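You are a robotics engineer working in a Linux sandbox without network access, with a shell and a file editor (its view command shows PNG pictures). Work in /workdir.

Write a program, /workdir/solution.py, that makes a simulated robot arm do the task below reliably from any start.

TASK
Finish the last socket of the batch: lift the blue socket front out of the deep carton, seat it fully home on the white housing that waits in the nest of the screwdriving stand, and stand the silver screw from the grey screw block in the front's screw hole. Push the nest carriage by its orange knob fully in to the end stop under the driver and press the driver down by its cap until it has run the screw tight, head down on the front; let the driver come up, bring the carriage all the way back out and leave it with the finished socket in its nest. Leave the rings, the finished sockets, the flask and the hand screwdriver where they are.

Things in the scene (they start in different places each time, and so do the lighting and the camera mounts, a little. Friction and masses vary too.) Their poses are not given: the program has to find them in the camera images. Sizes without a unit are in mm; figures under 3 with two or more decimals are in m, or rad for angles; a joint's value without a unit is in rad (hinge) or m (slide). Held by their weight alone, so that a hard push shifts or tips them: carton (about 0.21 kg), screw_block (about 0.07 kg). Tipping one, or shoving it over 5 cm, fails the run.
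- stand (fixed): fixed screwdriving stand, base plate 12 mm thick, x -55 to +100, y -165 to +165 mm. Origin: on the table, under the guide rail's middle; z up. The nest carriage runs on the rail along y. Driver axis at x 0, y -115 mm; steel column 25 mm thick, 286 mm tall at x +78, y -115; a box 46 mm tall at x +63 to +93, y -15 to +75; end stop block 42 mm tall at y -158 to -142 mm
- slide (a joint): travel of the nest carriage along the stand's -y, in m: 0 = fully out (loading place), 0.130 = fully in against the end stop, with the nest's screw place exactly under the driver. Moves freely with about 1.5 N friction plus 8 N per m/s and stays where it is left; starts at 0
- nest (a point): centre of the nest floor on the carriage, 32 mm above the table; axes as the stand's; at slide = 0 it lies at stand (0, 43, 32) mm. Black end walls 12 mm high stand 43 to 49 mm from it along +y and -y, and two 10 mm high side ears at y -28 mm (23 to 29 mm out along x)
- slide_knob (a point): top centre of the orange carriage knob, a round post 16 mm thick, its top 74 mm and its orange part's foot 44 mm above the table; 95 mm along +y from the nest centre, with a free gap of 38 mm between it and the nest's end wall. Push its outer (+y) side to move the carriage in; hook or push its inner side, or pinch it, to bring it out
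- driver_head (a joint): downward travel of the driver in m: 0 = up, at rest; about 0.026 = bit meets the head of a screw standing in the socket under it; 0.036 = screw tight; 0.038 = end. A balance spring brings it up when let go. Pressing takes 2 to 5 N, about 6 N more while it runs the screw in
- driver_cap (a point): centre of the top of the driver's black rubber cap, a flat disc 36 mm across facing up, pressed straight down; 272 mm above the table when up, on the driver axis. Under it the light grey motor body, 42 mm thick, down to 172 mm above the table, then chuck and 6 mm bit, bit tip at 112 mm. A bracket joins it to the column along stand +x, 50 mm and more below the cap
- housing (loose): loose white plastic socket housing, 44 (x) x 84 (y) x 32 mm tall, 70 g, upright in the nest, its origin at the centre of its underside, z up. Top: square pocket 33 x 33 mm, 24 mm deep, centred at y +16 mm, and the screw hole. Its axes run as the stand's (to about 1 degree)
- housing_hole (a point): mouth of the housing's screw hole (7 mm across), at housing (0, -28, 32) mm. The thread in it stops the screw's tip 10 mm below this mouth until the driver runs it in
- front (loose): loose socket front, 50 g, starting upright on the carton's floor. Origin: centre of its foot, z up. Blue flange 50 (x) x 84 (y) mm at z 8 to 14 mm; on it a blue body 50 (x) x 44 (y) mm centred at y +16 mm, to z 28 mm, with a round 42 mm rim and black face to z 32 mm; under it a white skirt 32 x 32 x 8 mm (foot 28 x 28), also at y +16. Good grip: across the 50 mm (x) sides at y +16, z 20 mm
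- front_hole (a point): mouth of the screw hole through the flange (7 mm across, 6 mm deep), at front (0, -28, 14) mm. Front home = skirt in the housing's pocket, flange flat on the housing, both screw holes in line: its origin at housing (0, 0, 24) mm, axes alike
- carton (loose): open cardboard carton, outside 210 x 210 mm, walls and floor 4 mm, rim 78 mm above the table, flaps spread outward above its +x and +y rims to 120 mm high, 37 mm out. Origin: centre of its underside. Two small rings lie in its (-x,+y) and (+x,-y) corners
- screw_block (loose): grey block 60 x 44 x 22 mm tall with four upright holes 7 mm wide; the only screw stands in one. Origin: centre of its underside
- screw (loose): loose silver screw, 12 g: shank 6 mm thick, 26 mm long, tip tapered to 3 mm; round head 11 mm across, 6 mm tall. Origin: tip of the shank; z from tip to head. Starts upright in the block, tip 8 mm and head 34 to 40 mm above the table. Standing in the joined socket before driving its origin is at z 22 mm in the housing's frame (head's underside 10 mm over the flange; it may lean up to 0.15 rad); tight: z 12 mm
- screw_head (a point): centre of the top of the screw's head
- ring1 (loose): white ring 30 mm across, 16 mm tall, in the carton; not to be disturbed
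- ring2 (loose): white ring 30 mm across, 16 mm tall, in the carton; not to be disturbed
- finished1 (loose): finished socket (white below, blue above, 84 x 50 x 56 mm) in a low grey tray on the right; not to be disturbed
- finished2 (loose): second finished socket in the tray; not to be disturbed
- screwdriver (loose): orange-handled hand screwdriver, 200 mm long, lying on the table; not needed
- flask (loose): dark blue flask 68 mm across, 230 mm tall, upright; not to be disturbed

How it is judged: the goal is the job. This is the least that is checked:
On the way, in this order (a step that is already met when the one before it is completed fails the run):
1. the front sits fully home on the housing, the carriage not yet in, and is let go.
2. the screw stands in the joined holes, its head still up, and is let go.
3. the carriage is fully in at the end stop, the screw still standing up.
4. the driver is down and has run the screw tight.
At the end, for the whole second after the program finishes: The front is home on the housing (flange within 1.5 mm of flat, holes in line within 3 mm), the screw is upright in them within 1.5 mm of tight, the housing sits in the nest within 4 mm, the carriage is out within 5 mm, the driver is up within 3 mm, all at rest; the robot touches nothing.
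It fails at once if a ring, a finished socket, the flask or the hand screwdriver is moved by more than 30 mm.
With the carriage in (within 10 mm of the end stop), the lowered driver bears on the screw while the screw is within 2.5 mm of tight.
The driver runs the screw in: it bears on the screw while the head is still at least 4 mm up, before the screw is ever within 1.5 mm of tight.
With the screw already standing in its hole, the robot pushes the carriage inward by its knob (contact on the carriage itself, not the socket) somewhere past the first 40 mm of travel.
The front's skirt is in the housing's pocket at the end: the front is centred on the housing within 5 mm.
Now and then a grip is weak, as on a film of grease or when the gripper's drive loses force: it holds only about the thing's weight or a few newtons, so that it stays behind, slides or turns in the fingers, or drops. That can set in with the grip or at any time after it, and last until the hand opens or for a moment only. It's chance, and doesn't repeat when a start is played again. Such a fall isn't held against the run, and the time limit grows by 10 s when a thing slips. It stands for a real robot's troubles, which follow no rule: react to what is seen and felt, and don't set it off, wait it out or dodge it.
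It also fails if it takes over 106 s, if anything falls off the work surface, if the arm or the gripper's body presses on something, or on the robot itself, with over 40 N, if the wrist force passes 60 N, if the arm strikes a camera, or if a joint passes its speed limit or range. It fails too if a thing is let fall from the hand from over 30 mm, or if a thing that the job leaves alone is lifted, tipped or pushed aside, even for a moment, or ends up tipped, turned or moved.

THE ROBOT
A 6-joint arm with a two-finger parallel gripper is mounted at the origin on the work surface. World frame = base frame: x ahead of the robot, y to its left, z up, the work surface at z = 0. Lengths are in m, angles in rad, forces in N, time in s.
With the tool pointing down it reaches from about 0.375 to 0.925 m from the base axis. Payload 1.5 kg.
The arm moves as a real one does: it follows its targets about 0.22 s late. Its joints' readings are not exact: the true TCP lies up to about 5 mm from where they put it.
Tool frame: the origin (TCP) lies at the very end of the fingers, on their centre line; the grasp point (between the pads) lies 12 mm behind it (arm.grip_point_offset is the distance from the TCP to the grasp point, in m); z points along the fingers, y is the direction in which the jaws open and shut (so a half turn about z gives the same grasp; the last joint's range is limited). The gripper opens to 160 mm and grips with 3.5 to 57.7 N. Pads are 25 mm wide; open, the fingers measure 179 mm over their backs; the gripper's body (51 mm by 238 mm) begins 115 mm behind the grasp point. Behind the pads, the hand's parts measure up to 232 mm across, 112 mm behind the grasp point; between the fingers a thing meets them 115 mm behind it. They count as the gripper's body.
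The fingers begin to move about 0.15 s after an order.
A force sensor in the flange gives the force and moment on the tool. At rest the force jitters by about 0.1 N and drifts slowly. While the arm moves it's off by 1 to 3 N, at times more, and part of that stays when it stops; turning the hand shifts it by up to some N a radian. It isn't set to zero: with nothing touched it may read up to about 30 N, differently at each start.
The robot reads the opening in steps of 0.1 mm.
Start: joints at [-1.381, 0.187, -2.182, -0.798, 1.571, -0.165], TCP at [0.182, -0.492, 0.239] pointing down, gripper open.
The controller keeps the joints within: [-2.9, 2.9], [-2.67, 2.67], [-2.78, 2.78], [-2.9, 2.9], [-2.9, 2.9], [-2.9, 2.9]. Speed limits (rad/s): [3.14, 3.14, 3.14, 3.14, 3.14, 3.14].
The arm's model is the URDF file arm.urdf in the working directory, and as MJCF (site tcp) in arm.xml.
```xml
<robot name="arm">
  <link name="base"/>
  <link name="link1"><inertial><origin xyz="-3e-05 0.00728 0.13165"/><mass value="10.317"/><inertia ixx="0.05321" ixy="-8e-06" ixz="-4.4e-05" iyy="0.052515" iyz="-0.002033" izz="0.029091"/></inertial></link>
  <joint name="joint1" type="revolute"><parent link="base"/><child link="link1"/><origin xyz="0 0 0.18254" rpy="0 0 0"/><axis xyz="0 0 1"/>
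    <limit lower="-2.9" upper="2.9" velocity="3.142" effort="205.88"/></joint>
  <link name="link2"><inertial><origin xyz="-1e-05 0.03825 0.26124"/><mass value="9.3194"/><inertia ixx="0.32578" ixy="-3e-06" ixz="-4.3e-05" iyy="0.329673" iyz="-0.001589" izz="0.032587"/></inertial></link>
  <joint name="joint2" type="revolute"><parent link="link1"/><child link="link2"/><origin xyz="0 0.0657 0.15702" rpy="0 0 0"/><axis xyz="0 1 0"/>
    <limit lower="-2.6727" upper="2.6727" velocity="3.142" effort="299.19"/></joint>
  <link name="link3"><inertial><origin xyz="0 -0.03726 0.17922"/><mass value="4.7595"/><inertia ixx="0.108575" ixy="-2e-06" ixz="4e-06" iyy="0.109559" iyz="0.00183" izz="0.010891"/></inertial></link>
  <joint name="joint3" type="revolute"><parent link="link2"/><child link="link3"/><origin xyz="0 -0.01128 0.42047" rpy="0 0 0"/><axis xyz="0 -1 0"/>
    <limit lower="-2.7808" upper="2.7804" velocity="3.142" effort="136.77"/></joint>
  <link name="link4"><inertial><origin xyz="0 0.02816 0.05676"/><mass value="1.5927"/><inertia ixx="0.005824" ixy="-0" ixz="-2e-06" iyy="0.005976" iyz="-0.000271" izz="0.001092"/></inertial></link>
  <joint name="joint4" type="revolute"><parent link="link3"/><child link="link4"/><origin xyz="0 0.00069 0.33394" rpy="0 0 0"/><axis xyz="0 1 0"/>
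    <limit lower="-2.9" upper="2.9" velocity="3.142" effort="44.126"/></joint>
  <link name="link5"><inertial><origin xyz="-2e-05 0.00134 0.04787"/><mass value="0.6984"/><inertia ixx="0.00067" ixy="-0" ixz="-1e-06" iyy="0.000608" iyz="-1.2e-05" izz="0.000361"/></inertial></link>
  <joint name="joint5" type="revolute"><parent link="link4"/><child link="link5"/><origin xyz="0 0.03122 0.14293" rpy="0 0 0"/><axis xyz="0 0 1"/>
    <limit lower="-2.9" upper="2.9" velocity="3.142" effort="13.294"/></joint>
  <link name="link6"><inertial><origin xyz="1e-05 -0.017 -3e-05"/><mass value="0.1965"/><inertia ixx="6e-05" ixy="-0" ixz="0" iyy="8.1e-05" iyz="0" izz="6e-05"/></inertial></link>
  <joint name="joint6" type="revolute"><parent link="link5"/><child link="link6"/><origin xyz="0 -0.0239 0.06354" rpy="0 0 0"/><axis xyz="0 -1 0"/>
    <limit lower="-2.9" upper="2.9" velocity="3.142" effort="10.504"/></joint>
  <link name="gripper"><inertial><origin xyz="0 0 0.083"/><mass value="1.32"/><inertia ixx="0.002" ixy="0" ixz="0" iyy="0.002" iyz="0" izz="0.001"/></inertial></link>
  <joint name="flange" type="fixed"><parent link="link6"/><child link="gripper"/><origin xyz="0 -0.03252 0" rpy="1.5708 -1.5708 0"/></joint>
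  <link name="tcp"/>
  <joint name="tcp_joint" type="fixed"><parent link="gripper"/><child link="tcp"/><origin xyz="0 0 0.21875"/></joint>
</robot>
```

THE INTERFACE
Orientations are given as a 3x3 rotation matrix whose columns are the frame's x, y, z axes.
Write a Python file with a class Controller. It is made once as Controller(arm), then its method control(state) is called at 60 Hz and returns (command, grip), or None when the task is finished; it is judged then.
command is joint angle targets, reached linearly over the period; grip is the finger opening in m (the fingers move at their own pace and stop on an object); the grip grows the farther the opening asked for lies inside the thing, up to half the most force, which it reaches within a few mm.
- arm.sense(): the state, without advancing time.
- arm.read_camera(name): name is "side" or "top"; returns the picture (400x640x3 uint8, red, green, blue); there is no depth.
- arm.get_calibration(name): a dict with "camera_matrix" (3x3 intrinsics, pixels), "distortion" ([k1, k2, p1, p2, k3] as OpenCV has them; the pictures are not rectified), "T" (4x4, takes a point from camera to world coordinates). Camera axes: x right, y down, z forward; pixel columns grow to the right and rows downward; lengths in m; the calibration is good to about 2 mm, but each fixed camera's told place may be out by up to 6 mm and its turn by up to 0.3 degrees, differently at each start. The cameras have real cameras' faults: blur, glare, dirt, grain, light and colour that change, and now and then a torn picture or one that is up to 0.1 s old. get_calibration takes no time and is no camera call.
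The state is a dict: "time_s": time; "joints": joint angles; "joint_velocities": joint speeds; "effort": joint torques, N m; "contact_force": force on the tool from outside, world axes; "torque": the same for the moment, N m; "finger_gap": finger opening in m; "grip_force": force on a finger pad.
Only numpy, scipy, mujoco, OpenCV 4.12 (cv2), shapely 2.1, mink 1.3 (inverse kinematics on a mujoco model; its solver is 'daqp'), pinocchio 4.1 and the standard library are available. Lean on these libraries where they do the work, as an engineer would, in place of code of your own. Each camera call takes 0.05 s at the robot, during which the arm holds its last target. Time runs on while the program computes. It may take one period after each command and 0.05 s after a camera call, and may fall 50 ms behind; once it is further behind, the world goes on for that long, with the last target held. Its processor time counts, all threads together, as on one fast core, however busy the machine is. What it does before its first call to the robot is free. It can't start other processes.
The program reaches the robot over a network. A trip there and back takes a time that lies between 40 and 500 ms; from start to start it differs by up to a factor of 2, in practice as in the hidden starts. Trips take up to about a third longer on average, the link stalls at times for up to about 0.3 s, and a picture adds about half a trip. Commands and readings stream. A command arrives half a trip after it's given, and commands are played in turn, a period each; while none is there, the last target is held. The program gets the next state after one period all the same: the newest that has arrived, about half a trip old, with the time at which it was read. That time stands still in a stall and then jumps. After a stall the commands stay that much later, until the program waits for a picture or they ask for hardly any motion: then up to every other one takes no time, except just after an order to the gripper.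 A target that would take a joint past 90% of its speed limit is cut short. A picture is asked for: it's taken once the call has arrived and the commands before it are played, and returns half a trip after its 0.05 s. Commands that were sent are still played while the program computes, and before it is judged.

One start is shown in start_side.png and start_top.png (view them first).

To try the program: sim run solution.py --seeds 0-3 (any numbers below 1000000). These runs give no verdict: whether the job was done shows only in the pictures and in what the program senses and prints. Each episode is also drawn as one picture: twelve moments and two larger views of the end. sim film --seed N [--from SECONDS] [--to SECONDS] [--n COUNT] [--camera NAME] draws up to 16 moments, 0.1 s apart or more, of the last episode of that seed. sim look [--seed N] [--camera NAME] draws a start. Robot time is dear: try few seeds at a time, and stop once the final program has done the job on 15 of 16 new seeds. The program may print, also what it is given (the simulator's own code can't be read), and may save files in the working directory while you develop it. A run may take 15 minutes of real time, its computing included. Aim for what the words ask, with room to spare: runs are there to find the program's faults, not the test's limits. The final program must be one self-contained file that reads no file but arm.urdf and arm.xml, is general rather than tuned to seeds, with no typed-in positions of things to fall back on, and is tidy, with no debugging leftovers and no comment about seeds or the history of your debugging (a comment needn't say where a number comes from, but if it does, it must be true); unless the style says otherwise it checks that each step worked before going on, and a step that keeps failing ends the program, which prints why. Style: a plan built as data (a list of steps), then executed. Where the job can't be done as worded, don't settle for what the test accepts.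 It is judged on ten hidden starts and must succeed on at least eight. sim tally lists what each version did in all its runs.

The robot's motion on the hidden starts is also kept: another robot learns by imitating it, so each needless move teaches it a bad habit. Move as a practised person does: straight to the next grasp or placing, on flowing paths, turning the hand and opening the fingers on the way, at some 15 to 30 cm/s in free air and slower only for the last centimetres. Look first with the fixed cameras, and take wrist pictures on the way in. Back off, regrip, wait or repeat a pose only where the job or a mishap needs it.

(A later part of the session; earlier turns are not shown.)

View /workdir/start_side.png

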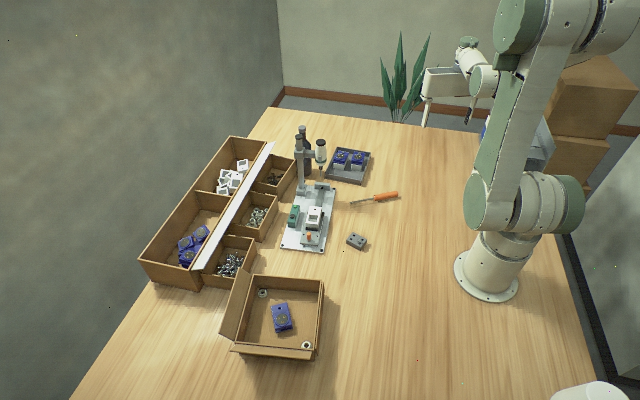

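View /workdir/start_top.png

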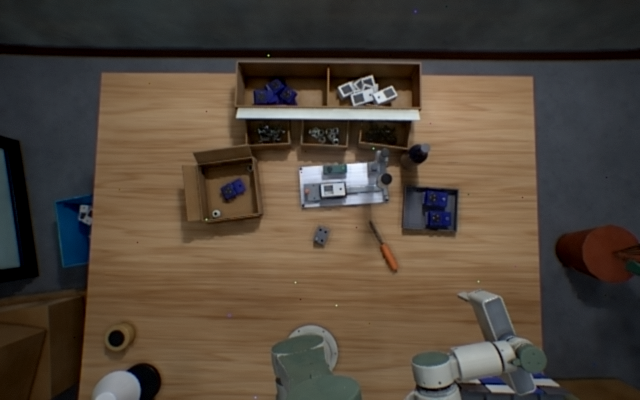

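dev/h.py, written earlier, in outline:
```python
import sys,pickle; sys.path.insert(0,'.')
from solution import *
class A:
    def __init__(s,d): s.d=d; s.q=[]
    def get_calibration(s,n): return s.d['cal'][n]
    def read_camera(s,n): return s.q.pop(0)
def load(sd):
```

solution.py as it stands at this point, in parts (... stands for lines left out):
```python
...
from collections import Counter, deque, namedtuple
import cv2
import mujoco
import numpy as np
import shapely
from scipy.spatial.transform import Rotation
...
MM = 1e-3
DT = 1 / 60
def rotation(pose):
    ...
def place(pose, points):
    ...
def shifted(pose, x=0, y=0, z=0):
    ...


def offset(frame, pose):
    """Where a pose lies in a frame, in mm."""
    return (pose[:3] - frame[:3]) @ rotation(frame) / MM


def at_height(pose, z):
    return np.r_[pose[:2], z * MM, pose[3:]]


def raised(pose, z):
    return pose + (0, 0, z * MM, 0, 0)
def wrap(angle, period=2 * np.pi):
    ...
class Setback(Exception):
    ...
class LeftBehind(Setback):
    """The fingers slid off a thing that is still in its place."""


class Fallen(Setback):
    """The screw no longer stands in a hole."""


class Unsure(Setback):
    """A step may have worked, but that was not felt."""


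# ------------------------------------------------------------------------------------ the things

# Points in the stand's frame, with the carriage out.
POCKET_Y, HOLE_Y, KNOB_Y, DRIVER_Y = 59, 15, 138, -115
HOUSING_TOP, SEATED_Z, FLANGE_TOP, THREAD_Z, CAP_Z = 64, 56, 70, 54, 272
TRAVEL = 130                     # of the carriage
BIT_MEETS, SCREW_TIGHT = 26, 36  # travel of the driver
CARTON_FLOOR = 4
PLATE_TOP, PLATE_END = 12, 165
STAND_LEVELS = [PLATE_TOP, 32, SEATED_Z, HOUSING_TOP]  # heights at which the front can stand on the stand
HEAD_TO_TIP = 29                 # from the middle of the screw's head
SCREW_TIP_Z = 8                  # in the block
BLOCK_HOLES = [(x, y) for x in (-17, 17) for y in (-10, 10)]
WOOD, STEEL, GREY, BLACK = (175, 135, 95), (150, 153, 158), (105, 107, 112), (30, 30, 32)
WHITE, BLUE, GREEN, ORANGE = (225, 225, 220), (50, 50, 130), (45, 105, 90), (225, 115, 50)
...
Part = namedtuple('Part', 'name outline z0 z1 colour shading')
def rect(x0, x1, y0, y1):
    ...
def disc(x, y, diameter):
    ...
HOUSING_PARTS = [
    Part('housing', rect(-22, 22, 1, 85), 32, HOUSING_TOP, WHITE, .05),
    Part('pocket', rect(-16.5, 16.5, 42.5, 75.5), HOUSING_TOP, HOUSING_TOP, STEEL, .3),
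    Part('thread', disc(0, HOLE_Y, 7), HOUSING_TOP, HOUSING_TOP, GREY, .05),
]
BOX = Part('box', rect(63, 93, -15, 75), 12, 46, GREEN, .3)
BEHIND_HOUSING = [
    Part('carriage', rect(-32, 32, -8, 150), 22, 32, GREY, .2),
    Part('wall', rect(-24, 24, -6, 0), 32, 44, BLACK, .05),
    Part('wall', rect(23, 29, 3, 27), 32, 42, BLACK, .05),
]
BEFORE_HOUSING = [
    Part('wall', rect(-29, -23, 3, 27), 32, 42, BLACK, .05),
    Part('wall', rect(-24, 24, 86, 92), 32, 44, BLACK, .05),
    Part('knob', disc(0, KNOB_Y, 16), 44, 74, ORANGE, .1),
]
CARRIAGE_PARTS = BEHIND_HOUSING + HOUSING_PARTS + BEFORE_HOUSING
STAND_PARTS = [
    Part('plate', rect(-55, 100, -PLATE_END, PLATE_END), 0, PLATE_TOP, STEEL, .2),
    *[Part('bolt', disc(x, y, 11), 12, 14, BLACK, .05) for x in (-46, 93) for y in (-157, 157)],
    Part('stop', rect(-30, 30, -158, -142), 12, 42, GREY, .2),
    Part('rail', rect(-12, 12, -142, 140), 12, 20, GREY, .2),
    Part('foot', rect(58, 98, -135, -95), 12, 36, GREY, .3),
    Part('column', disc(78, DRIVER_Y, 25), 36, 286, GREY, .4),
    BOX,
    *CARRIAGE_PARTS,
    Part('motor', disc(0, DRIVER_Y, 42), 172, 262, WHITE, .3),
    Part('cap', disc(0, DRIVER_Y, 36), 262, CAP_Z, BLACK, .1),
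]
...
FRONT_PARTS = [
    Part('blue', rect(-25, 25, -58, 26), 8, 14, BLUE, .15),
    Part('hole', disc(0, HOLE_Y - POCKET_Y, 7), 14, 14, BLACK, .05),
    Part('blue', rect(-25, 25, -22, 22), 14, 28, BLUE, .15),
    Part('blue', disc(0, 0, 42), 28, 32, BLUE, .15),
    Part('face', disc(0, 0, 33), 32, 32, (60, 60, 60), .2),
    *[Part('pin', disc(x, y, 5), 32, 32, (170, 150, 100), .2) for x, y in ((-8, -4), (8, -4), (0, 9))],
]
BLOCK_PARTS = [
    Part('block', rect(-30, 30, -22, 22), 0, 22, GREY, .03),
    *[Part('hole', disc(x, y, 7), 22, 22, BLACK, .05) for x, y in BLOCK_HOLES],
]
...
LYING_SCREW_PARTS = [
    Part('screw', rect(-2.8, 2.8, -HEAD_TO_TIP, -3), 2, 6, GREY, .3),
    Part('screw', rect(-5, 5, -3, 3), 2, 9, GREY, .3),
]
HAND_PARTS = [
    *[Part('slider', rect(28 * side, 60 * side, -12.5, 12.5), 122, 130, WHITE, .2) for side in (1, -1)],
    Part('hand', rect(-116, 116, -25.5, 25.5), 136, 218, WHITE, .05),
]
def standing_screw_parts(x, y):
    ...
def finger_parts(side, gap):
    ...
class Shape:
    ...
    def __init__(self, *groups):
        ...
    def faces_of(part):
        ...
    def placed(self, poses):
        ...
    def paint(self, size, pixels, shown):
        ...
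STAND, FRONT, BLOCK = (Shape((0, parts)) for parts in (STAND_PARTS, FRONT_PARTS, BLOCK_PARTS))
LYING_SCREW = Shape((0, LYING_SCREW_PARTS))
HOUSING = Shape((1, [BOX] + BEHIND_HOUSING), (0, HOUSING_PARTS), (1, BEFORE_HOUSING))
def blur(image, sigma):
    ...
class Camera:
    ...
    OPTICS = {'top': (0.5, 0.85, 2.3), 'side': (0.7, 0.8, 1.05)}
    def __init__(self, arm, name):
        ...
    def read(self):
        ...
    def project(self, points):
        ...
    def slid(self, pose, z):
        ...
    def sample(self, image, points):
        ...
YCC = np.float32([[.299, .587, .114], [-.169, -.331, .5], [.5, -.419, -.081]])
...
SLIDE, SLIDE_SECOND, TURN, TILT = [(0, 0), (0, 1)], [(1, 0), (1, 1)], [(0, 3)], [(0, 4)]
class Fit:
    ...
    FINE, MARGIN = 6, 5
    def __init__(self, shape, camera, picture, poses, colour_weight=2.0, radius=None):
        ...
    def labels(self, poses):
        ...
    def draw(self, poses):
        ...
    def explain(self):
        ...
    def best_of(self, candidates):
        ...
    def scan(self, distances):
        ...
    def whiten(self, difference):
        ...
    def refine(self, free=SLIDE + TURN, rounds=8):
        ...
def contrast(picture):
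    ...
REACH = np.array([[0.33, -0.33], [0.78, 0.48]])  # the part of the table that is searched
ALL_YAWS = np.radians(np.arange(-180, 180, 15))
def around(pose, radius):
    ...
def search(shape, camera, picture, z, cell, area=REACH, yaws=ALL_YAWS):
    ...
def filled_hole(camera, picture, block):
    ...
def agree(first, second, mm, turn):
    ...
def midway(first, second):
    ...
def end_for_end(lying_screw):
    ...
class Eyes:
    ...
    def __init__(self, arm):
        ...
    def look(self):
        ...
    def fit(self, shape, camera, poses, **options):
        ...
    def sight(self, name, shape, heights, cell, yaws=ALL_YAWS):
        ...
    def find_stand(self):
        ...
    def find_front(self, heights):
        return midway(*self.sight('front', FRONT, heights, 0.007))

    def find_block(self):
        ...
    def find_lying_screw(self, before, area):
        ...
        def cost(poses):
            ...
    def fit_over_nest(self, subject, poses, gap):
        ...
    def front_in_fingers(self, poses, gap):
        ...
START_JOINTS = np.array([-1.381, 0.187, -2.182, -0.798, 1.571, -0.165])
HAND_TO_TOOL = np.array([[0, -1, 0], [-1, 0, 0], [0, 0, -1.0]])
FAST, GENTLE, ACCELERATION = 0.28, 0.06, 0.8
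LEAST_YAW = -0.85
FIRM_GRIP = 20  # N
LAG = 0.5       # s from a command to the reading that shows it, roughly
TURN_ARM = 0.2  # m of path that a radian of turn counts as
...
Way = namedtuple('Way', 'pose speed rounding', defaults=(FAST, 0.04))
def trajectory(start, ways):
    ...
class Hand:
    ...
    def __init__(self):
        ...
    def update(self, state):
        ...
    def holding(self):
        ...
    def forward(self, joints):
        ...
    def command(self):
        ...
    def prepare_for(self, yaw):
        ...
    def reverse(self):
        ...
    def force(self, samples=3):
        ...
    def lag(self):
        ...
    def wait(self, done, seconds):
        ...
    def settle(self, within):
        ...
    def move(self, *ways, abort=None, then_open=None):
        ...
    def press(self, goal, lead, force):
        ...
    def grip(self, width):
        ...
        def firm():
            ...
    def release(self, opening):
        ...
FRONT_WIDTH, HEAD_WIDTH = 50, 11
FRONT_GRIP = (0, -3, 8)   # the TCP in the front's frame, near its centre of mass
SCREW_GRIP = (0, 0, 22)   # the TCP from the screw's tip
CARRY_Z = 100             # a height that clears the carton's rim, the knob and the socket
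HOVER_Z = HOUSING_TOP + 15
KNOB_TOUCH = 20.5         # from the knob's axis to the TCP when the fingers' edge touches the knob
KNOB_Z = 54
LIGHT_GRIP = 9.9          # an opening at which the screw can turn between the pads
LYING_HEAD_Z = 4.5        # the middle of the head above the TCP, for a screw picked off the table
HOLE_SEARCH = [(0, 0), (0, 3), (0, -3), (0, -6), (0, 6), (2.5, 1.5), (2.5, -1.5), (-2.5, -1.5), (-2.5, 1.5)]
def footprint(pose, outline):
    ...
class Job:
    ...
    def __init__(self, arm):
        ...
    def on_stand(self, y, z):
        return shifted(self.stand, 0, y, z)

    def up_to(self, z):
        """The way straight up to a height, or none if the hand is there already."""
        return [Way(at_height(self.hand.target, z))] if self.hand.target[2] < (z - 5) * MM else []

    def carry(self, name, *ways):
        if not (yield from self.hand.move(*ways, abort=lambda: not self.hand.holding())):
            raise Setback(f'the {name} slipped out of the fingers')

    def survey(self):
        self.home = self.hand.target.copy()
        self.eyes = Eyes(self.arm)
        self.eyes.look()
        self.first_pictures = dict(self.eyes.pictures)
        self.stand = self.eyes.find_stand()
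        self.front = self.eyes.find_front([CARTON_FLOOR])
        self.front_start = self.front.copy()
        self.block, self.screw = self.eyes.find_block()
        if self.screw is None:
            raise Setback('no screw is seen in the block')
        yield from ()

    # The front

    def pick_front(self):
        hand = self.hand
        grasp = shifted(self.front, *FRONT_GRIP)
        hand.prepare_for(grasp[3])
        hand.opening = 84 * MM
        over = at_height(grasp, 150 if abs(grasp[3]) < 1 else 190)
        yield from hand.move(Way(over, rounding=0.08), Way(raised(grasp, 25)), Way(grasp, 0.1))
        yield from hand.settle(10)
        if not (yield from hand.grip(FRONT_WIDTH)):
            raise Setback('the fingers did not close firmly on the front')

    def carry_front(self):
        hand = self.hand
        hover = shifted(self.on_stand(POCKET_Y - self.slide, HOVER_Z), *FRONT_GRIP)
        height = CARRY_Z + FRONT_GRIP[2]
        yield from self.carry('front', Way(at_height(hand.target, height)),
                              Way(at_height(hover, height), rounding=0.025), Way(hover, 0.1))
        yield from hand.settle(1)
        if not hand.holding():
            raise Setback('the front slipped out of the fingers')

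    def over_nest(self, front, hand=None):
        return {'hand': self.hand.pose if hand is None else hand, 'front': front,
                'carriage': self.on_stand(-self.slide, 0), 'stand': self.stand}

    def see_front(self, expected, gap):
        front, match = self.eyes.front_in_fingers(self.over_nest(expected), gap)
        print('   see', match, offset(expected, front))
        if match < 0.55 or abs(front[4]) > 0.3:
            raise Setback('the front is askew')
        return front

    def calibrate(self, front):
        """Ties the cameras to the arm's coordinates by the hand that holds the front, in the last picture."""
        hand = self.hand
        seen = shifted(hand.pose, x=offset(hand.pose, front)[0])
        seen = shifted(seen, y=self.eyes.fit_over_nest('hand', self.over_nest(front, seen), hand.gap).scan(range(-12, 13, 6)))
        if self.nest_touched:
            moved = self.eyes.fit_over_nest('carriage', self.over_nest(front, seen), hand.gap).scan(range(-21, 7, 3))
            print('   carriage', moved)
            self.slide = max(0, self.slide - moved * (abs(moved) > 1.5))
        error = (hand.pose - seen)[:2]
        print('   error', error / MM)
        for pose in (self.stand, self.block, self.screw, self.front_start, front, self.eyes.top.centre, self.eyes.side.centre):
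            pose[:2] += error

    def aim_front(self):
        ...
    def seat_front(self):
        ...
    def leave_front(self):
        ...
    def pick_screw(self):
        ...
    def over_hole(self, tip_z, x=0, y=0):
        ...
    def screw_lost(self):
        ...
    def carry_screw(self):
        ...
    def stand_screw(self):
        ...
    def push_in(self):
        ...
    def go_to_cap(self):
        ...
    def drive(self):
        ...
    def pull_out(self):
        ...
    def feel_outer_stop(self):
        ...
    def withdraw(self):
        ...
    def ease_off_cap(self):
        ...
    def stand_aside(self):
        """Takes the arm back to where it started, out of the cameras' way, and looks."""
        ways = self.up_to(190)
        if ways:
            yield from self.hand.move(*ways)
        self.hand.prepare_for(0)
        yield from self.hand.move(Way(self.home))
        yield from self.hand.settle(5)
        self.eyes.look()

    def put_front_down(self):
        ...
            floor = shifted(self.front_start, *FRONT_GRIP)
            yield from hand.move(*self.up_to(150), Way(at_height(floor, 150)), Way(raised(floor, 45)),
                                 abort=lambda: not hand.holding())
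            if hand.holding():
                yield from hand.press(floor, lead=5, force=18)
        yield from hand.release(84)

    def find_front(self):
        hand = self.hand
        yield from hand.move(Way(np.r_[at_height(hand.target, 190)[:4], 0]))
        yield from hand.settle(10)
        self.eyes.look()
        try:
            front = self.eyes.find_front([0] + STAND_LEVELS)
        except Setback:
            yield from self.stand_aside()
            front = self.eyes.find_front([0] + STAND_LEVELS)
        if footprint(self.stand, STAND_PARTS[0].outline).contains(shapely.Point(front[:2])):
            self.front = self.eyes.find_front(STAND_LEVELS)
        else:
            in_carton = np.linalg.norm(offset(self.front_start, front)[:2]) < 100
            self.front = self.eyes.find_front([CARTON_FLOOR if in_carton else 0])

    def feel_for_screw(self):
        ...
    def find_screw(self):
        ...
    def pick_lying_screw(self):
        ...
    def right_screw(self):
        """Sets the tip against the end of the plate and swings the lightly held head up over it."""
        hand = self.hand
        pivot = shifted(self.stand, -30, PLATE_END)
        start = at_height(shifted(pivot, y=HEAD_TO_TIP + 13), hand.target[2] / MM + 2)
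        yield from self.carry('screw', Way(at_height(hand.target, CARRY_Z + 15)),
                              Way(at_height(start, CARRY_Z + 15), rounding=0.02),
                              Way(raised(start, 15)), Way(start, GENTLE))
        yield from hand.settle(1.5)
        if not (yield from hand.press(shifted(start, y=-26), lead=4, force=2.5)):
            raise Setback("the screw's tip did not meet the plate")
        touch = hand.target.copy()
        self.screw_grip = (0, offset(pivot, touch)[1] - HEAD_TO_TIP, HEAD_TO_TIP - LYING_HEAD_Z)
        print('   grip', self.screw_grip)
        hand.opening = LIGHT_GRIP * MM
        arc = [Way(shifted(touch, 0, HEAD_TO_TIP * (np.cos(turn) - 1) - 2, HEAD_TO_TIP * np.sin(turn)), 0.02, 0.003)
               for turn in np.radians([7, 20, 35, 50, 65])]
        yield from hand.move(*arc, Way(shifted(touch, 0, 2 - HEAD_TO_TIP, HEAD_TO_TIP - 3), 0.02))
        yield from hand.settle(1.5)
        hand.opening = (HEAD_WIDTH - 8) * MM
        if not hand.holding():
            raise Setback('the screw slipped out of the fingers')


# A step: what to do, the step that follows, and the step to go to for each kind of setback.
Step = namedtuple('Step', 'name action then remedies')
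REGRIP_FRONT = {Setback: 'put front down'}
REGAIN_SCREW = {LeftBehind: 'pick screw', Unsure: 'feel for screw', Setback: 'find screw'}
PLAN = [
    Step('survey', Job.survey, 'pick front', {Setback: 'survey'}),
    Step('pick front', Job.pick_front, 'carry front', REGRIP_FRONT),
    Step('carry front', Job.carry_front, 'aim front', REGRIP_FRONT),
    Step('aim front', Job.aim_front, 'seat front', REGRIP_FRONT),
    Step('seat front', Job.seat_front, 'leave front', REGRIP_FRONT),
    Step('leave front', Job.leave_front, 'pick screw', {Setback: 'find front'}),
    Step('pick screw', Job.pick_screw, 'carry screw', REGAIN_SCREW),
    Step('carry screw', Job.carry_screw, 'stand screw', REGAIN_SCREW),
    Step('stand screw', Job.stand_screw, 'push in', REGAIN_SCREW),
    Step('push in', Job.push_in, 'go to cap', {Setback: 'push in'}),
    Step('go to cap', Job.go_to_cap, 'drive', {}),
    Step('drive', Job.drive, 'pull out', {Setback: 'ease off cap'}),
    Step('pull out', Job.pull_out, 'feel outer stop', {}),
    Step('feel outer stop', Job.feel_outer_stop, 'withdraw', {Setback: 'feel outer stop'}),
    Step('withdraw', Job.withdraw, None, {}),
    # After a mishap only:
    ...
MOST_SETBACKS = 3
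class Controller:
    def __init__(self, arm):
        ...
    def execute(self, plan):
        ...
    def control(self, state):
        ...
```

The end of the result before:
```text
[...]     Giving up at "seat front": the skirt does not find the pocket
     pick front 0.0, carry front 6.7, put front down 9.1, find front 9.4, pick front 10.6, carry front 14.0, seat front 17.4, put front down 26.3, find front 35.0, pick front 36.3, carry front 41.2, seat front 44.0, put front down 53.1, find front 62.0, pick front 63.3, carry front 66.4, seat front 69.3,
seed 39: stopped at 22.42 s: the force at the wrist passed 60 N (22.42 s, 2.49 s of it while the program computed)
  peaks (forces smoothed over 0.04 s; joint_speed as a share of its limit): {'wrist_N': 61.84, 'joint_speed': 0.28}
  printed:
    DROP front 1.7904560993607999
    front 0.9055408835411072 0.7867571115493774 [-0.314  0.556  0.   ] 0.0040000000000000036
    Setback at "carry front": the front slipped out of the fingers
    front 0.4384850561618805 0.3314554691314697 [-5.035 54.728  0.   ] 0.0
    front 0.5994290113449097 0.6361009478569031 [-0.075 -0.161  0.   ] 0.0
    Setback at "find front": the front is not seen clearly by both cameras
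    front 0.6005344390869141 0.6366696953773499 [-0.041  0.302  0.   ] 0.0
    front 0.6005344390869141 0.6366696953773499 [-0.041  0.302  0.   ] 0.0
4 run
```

```bash
cd /workdir && cat > dev/h13.py <<'E'
from h import *
rows=[]
for sd in sys.argv[1:]:
  d,a,e=load(sd); S=e.find_stand(); row=[]
  ff=[p for p in d['pics'] if p[0] in('find front','put front down')]
  tg=[l[2] for l in d['log'] if l[0]=='pick front' and l[1]['time_s']>9][-1]
  seq=[l for l in d['log'] if l[1]['time_s']>9 and l[0]=='pick front']; tg=min(seq[:400],key=lambda l:l[2][2])[2]; print(sd,offset(S,tg),np.degrees(tg[3]))
  for tag,n,pic,st,k in ff[:2]+[p for p in d['pics'] if p[0]=='seat front'][:2]:
    c=e.top if n=='top' else e.side
    u=np.int32(c.project(tg[:3] if tag!='seat front' else place(S,(0,45,65)))); row.append(cv2.resize(pic[u[1]-35:u[1]+35,u[0]-35:u[0]+35,::-1],None,fx=6.5,fy=6.5,interpolation=cv2.INTER_CUBIC))
  while len(row)<4: row.append(row[0]*0)
  rows.append(np.hstack(row))
cv2.imwrite('/tmp/a.png',np.vstack(rows))
E
python dev/h13.py 31 38 | grep -v ^stand; sim film --seed 39 --from 8 --to 22.4 --n 12 --camera side
```

View /tmp/a.png

```text
31 [ 28.3 249.5   8. ] 85.13590546405058
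38 [-27.7 228.9   8. ] -149.18732856632764
picture: /workdir/pics/part_2_39.png
```

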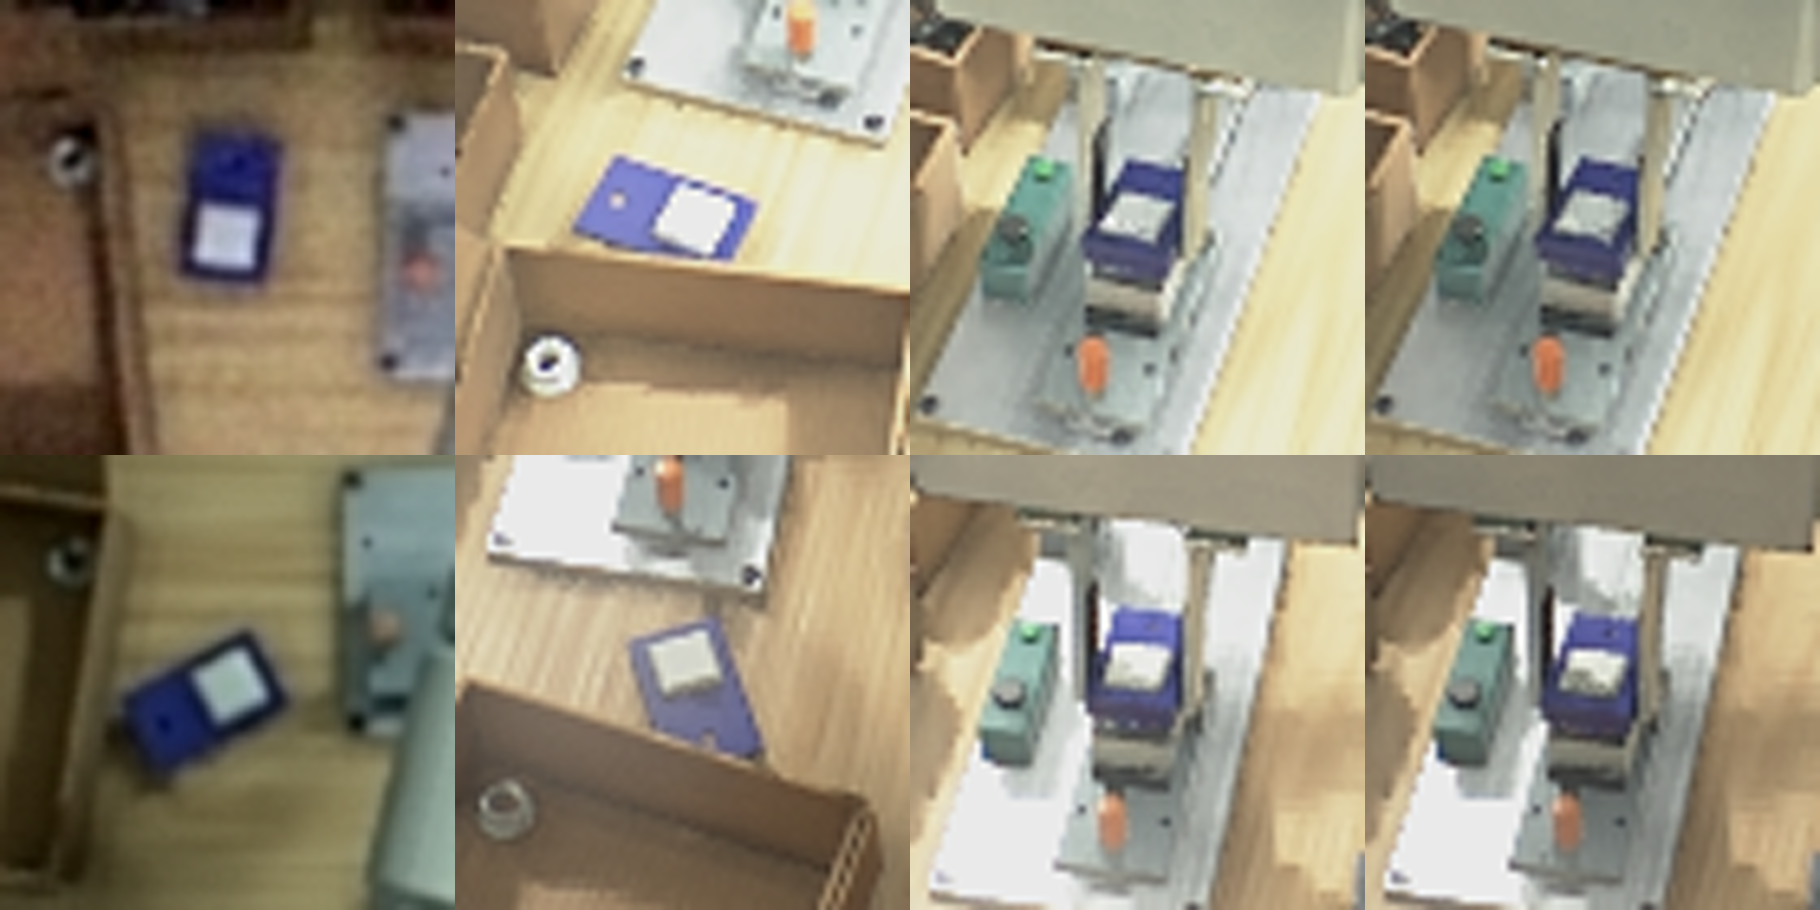

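View /workdir/pics/part_2_39.png

```bash
cd /workdir && python dev/dips.py $(seq 2 38) 2>&1 | tail -40; cat dev/dips.py
```

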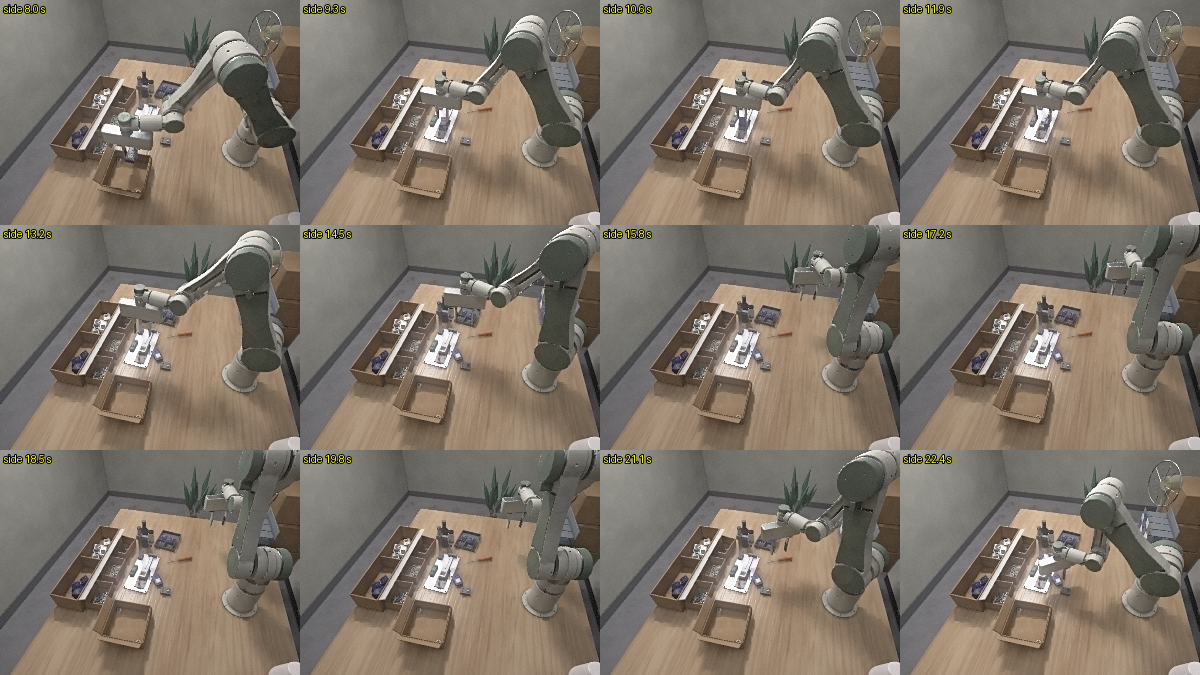

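```text
5 dip ('carry the front', 0.22) until open; min 12.8
6 dip ('carry the front', 1.08) for 0.13 min 3.1
11 dip ('carry screw', 0.33) until open; min 9.4
12 dip ('carry front', 0.21) until open; min 17.8
13 dip ('seat front', 4.21) until open; min 21.0
13 dip ('carry screw', 0.2) until open; min 0.0
21 dip ('carry front', 1.05) until open; min 21.6
22 dip ('carry screw', 0.18) until open; min 0.0
22 dip ('carry screw', 0.12) for 0.23 min 10.8
23 dip ('carry screw', 1.71) until open; min 0.0
23 dip ('right screw', 0.61) until open; min 0.0
23 dip ('carry screw', 0.61) for 0.31 min 11.4
24 dip ('carry front', 1.73) for 0.09 min 4.5
24 dip ('carry front', 0.17) until open; min 0.0
25 dip ('carry screw', 0.71) until open; min 0.0
26 dip ('carry screw', 1.55) until open; min 0.0
27 dip ('carry screw', 1.21) until open; min 0.0
28 dip ('stand screw', 1.95) until open; min 0.0
29 dip ('carry screw', 1.72) until open; min 0.0
30 dip ('carry front', 0.75) until open; min 0.0
30 dip ('carry front', 0.2) until open; min 0.0
31 dip ('carry front', 1.8) until open; min 0.0
31 dip ('carry front', 0.17) for 5.36 min 11.9
36 dip ('carry screw', 1.17) until open; min 0.0
36 dip ('carry screw', 0.11) for 0.25 min 10.8
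36 dip ('carry screw', 0.55) for 3.41 min 2.6
37 dip ('carry screw', 1.17) until open; min 0.0
38 dip ('carry front', 1.98) until open; min 0.0
import pickle,sys,numpy as np
for sd in sys.argv[1:]:
    d=pickle.load(open(f'data/r{sd}.pkl','rb')); on=None; t0=None; prev=0
    for tag,st,t,p,o in d['log']:
        g=st['grip_force']; closing=abs(o-.042)<1e-4 or abs(o-.003)<1e-4
        if not closing: 
            if on: print(sd,'dip',on,'until open; min',round(mn,1))
            t0=None;on=None;continue
        if t0 is None and g>5: t0=st['time_s']
        if t0 is not None and st['time_s']>t0+.1:
            if g<22 and not on: on=(tag,round(st['time_s']-t0,2));mn=g;ts=st['time_s']
            if on: mn=min(mn,g)
            if on and g>25: print(sd,'dip',on,'for',round(st['time_s']-ts,2),'min',round(mn,1)); on=None
```

```bash
cd /workdir && cat > dev/h14.py <<'E'
from h import *
import io,contextlib
def ratio(e,f):
    return [np.divide(*(c.sample(e.pictures[c],place(f,[[(x,y,30) for x in(-7,0,7) for y in (-7,0,7)],[(x,y,14) for x in(-14,-10,12) for y in (-50,-42,-34)]]))@YCC[0]).mean(1)) for c in e.cameras]
R=[]
for sd in list(range(2,39)):
    d,a,e=load(sd)
    with contextlib.redirect_stdout(io.StringIO()): e.find_stand(); f=e.find_front([4])
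    R.append(ratio(e,f))
    if sd in(31,38):
        ff=[p[2] for p in d['pics'] if p[0]=='find front']
        for i in range(0,len(ff),2):
            a.q=ff[i:i+2]; e.look()
            with contextlib.redirect_stdout(io.StringIO()): f=e.find_front([0,4])
            print(sd,np.round(ratio(e,f),2))
np.set_printoptions(precision=2);R=np.array(R);print(R.min(0),R.max(0))
E
python dev/h14.py
```

```text
31 [4.5 1.7]
31 [4.4 1.6]
31 [4.3 1.6]
38 [4.4 1.9]
38 [3.8 2. ]
38 [3.8 2. ]
[0.77 0.8 ] [1.54 1.33]
```

```bash
cd /workdir && python - <<'E'
s=open('solution.py').read()
def rep(a,b):
    global s
    assert s.count(a)==1,(s.count(a),a)
    s=s.replace(a,b)
def between(a,b,new):
    global s
    i=s.index(a); j=s.index(b,i); s=s[:i]+new+s[j:]
rep('''class Unsure(Setback):''','''class Overturned(Setback):
    """The front lies face down."""


class Unsure(Setback):''')
rep('''        return midway(*self.sight('front', FRONT, heights, 0.007))
''','''        top, side = self.sight('front', FRONT, heights, 0.007)
        spots = [[(x, y + middle, z) for x in (-10, 10) for y in (-6, 0, 6)] for middle, z in ((0, 32), (-42, 14))]
        face, flange = (self.top.sample(self.pictures[self.top], place(top, spots)) @ YCC[0]).mean(1)
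        if face > 2.5 * flange:
            raise Overturned('the front lies face down, and this program cannot turn it over')
        return midway(top, side)
''')
between("    def pick_front(self):","    def over_nest",'''    def pick_front(self):
        hand = self.hand
        grasp = shifted(self.front, *FRONT_GRIP)
        hand.prepare_for(grasp[3])
        hand.opening = 84 * MM
        over = at_height(grasp, 150 if abs(grasp[3]) < 1 else 190)
        if distance(grasp, hand.target) < 150:
            over = at_height(grasp, hand.target[2] / MM)
        if distance(self.front_start, self.front) < 20:
            yield from hand.move(Way(over, rounding=0.08), Way(raised(grasp, 25)), Way(grasp, 0.1))
            yield from hand.settle(10)
        else:  # it has fallen, and something may be under a finger
            yield from hand.move(Way(over, rounding=0.08), Way(raised(grasp, 60)), Way(raised(grasp, 45), GENTLE))
            if (yield from hand.press(grasp, lead=4.5, force=6)):
                raise Setback('the fingers have no room beside the front')
        if not (yield from hand.grip(FRONT_WIDTH)):
            raise Setback('the fingers did not close firmly on the front')

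    def carry_front(self):
        hand = self.hand
        grasp, hover = hand.target.copy(), shifted(self.on_stand(POCKET_Y - self.slide, HOVER_Z), *FRONT_GRIP)
        height = CARRY_Z + FRONT_GRIP[2]
        if (yield from hand.move(Way(at_height(grasp, height)), Way(at_height(hover, height), rounding=0.025),
                                 Way(hover, 0.1), abort=lambda: not hand.holding())):
            yield from hand.settle(1)
        if hand.holding():
            return
        if distance(grasp, hand.lost_at) < 45:
            raise LeftBehind('the front stayed behind')
        raise Setback('the front slipped out of the fingers')

''')
between("    def carry(self, name, *ways):","    def survey","")
rep('''        yield from self.carry('screw', Way(at_height(hand.target, CARRY_Z + 15)),
                              Way(at_height(start, CARRY_Z + 15), rounding=0.02),
                              Way(raised(start, 15)), Way(start, GENTLE))
''','''        if not (yield from hand.move(Way(at_height(hand.target, CARRY_Z + 15)),
                                     Way(at_height(start, CARRY_Z + 15), rounding=0.02),
                                     Way(raised(start, 15)), Way(start, GENTLE), abort=lambda: not hand.holding())):
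            raise Setback('the screw slipped out of the fingers')
''')
rep("def at_height(pose, z):",'''def distance(first, second):
    return np.linalg.norm(offset(first, second))


def at_height(pose, z):''')
between("    def find_front(self):\n        hand","        if footprint(self.stand",'''    def find_front(self):
        yield from self.stand_aside()
        front = self.eyes.find_front([0] + STAND_LEVELS)
''')
between("        ways = self.up_to(190)\n","        yield from self.hand.settle(5)",'''        hand = self.hand
        hand.prepare_for(0)
        yield from hand.move(*self.up_to(190), Way(self.home))
''')
rep("        yield from self.hand.settle(5)","        yield from hand.settle(5)")
rep("REGRIP_FRONT = {Setback: 'put front down'}","REGRIP_FRONT = {LeftBehind: 'pick front', Setback: 'put front down'}")
rep("(abs(moved) > 1.5)","(abs(moved) > 2)")
import re
s=re.sub(r"np\.linalg\.norm\(offset\(([^()]*)\)\)",r"distance(\1)",s).replace("def distance(first, second):\n    return distance(first, second)","def distance(first, second):\n    return np.linalg.norm(offset(first, second))")
open('solution.py','w').write(s)
E
grep -n "distance(\|print(" solution.py; awk 'length>120{print FILENAME": "FNR": "length}' solution.py; python - <<'E'
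import sys; sys.path.insert(0,'/workdir/dev'); import os; os.chdir('/workdir')
from h import *
import io,contextlib
R=[]
for sd in range(2,39):
    d,a,e=load(sd)
    with contextlib.redirect_stdout(io.StringIO()): e.find_stand(); f=e.find_front([4])
    if sd in(31,38):
        a.q=[p[2] for p in d['pics'] if p[0]=='find front'][:2]; e.look()
        try: e.find_front([0])
        except Setback as x: print(sd,x)
d=pickle.load(open('data/r30.pkl','rb')); 
for tag,st,t,p,o in d['log']:
    if tag=='carry front' and st['time_s']<22: print('%.2f'%st['time_s'],p[:3]*1e3,t[:3]*1e3,'%.1f %.1f'%(st['finger_gap']*1e3,st['grip_force'])) if int(st['time_s']*60)%4==0 else 0
E
```

```text
45:def distance(first, second):
424:    return distance(first, second) < mm and abs(wrap(first[3] - second[3])) < turn
460:                        key=lambda pair: distance(*pair))
461:        print(name, score, side_score, offset(top, side), top[2])
525:        print('   ', score.max() / np.median(score[score > 0]), [(round(cost(t)), np.degrees([t[0][3], t[1][3]]).round(), offset(*t).round(1)) for t in trials])
669:        return distance(self.target, self.pose)
706:        length = distance(start, goal)
766:def footprint(pose, outline):
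806:        if distance(grasp, hand.target) < 150:
808:        if distance(self.front_start, self.front) < 20:
827:        if distance(grasp, hand.lost_at) < 45:
837:        print('   see', match, offset(expected, front))
849:            print('   carriage', moved)
852:        print('   error', error / MM)
865:            print('   slid', offset(expected, front))
886:            print('   seat', (hand.pose - seat)[2] / MM)
892:            if distance(self.socket, front) < 3.5:
905:        if distance(self.socket, front) > 4 or abs(front[4]) > 0.1:
954:            print('   screw', x, y, stopped, tip_z)
974:        print('   stop', stopped, offset(stop, hand.pose))
994:        print('   drive', stopped, depth, running)
1009:        print('   out', stopped, travel)
1046:        if footprint(self.stand, STAND_PARTS[0].outline).contains(shapely.Point(front[:2])):
1078:        obstacles = (footprint(self.stand, STAND_PARTS[0].outline) | footprint(self.block, BLOCK_PARTS[0].outline)
1085:                      if not obstacles.intersects(footprint(grasp, rect(-18.5, 18.5, -12.5, 12.5)))]
1093:            print('   floor', hand.pose[2] / MM)
1117:        print('   grip', self.screw_grip)
1175:                print(f'{"Setback" if following else "Giving up"} at "{self.step.name}": {setback}')
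solution.py: 525: 160
solution.py: 846: 126
solution.py: 853: 127
solution.py: 938: 121
front 0.882737934589386 0.8585251569747925 [-3.9 -0.5  0. ] 0.0
31 the front lies face down, and this program cannot turn it over
front 0.8960878849029541 0.7804038524627686 [-1.8  7.3  0. ] 0.0
38 the front lies face down, and this program cannot turn it over
6.27 [574.7 297.8  12.7] [574.6 297.   12. ] 49.9 28.9
6.28 [574.7 297.8  12.8] [574.6 297.   12. ] 49.9 28.8
6.34 [574.8 297.8  12.7] [574.6 297.   12.6] 49.9 28.8
6.34 [574.8 297.8  12.7] [574.6 297.   13. ] 49.9 28.8
6.47 [574.9 297.8  12.7] [574.6 297.   21.4] 49.9 28.8
6.48 [574.9 297.8  12.7] [574.6 297.   23.5] 49.9 28.8
6.54 [575.  297.8  12.7] [574.6 297.   31.1] 49.9 28.8
6.60 [575.  297.8  12.7] [574.6 297.   44.5] 49.9 28.8
6.67 [575.  297.8  12.7] [574.6 297.   64.9] 49.9 28.8
6.81 [573.5 296.3  14. ] [574.7 293.1  88.5] 49.9 28.8
6.88 [573.  296.1  19.3] [574.9 287.4  97.2] 49.9 28.8
6.94 [573.4 296.3  28.7] [575.2 279.2 103.3] 49.9 28.8
7.00 [574.  296.4  39.6] [575.5 267.7 106.9] 49.9 28.8
7.21 [576.8 293.7  84.2] [577.3 211.9 108. ] 51.9 0.0
7.28 [577.  288.8  94.2] [577.9 193.4 108. ] 51.3 0.0
7.34 [577.2 281.3 101.4] [578.5 176.1 108. ] 44.7 0.0
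7.41 [577.3 270.5 105.6] [578.8 166.7 108. ] 42.7 0.0
7.47 [576.8 257.8 106.6] [579.  159.3 108. ] 42.2 0.0
7.48 [576.6 253.8 106.6] [579.  158.4 108. ] 42.1 0.0
7.54 [576.3 239.3 106.6] [579.  157.6 108. ] 42.1 0.0
19.60 [572.3 287.8  12.8] [571.6 287.6  12.1] 49.9 28.9
19.61 [572.3 287.8  12.8] [571.6 287.6  12.3] 49.9 28.9
19.67 [572.3 287.8  12.8] [571.6 287.6  13.6] 49.9 28.8
19.68 [572.4 287.8  12.8] [571.6 287.6  14.3] 49.9 28.8
19.80 [572.4 287.8  12.6] [571.6 287.6  25.8] 50.0 7.3
19.87 [572.2 287.8  12.4] [571.6 287.6  37.4] 50.0 4.5
19.87 [572.2 287.8  12.4] [571.6 287.6  40.8] 50.0 4.5
19.88 [572.2 287.8  12.4] [571.6 287.6  44.5] 50.0 4.4
20.00 [572.1 287.7  12.4] [571.7 287.4  69. ] 50.0 4.4
20.07 [570.7 287.2  12.8] [571.7 285.5  82.9] 50.0 4.4
20.08 [570.4 287.1  13.3] [571.8 284.7  85.8] 50.0 4.4
20.08 [570.4 287.1  13.3] [571.8 283.6  88.5] 50.0 4.4
20.20 [569.9 287.   23.7] [572.3 272.2 102. ] 50.0 4.4
20.27 [570.8 287.3  35.9] [572.7 261.7 106.2] 47.5 0.0
20.41 [571.9 287.7  64. ] [573.4 244.6 107.9] 42.3 0.0
20.47 [572.6 287.3  76.5] [573.6 240.6 108. ] 42.1 0.0
20.48 [572.9 286.8  79.7] [573.6 240.4 108. ] 42.1 0.0
```

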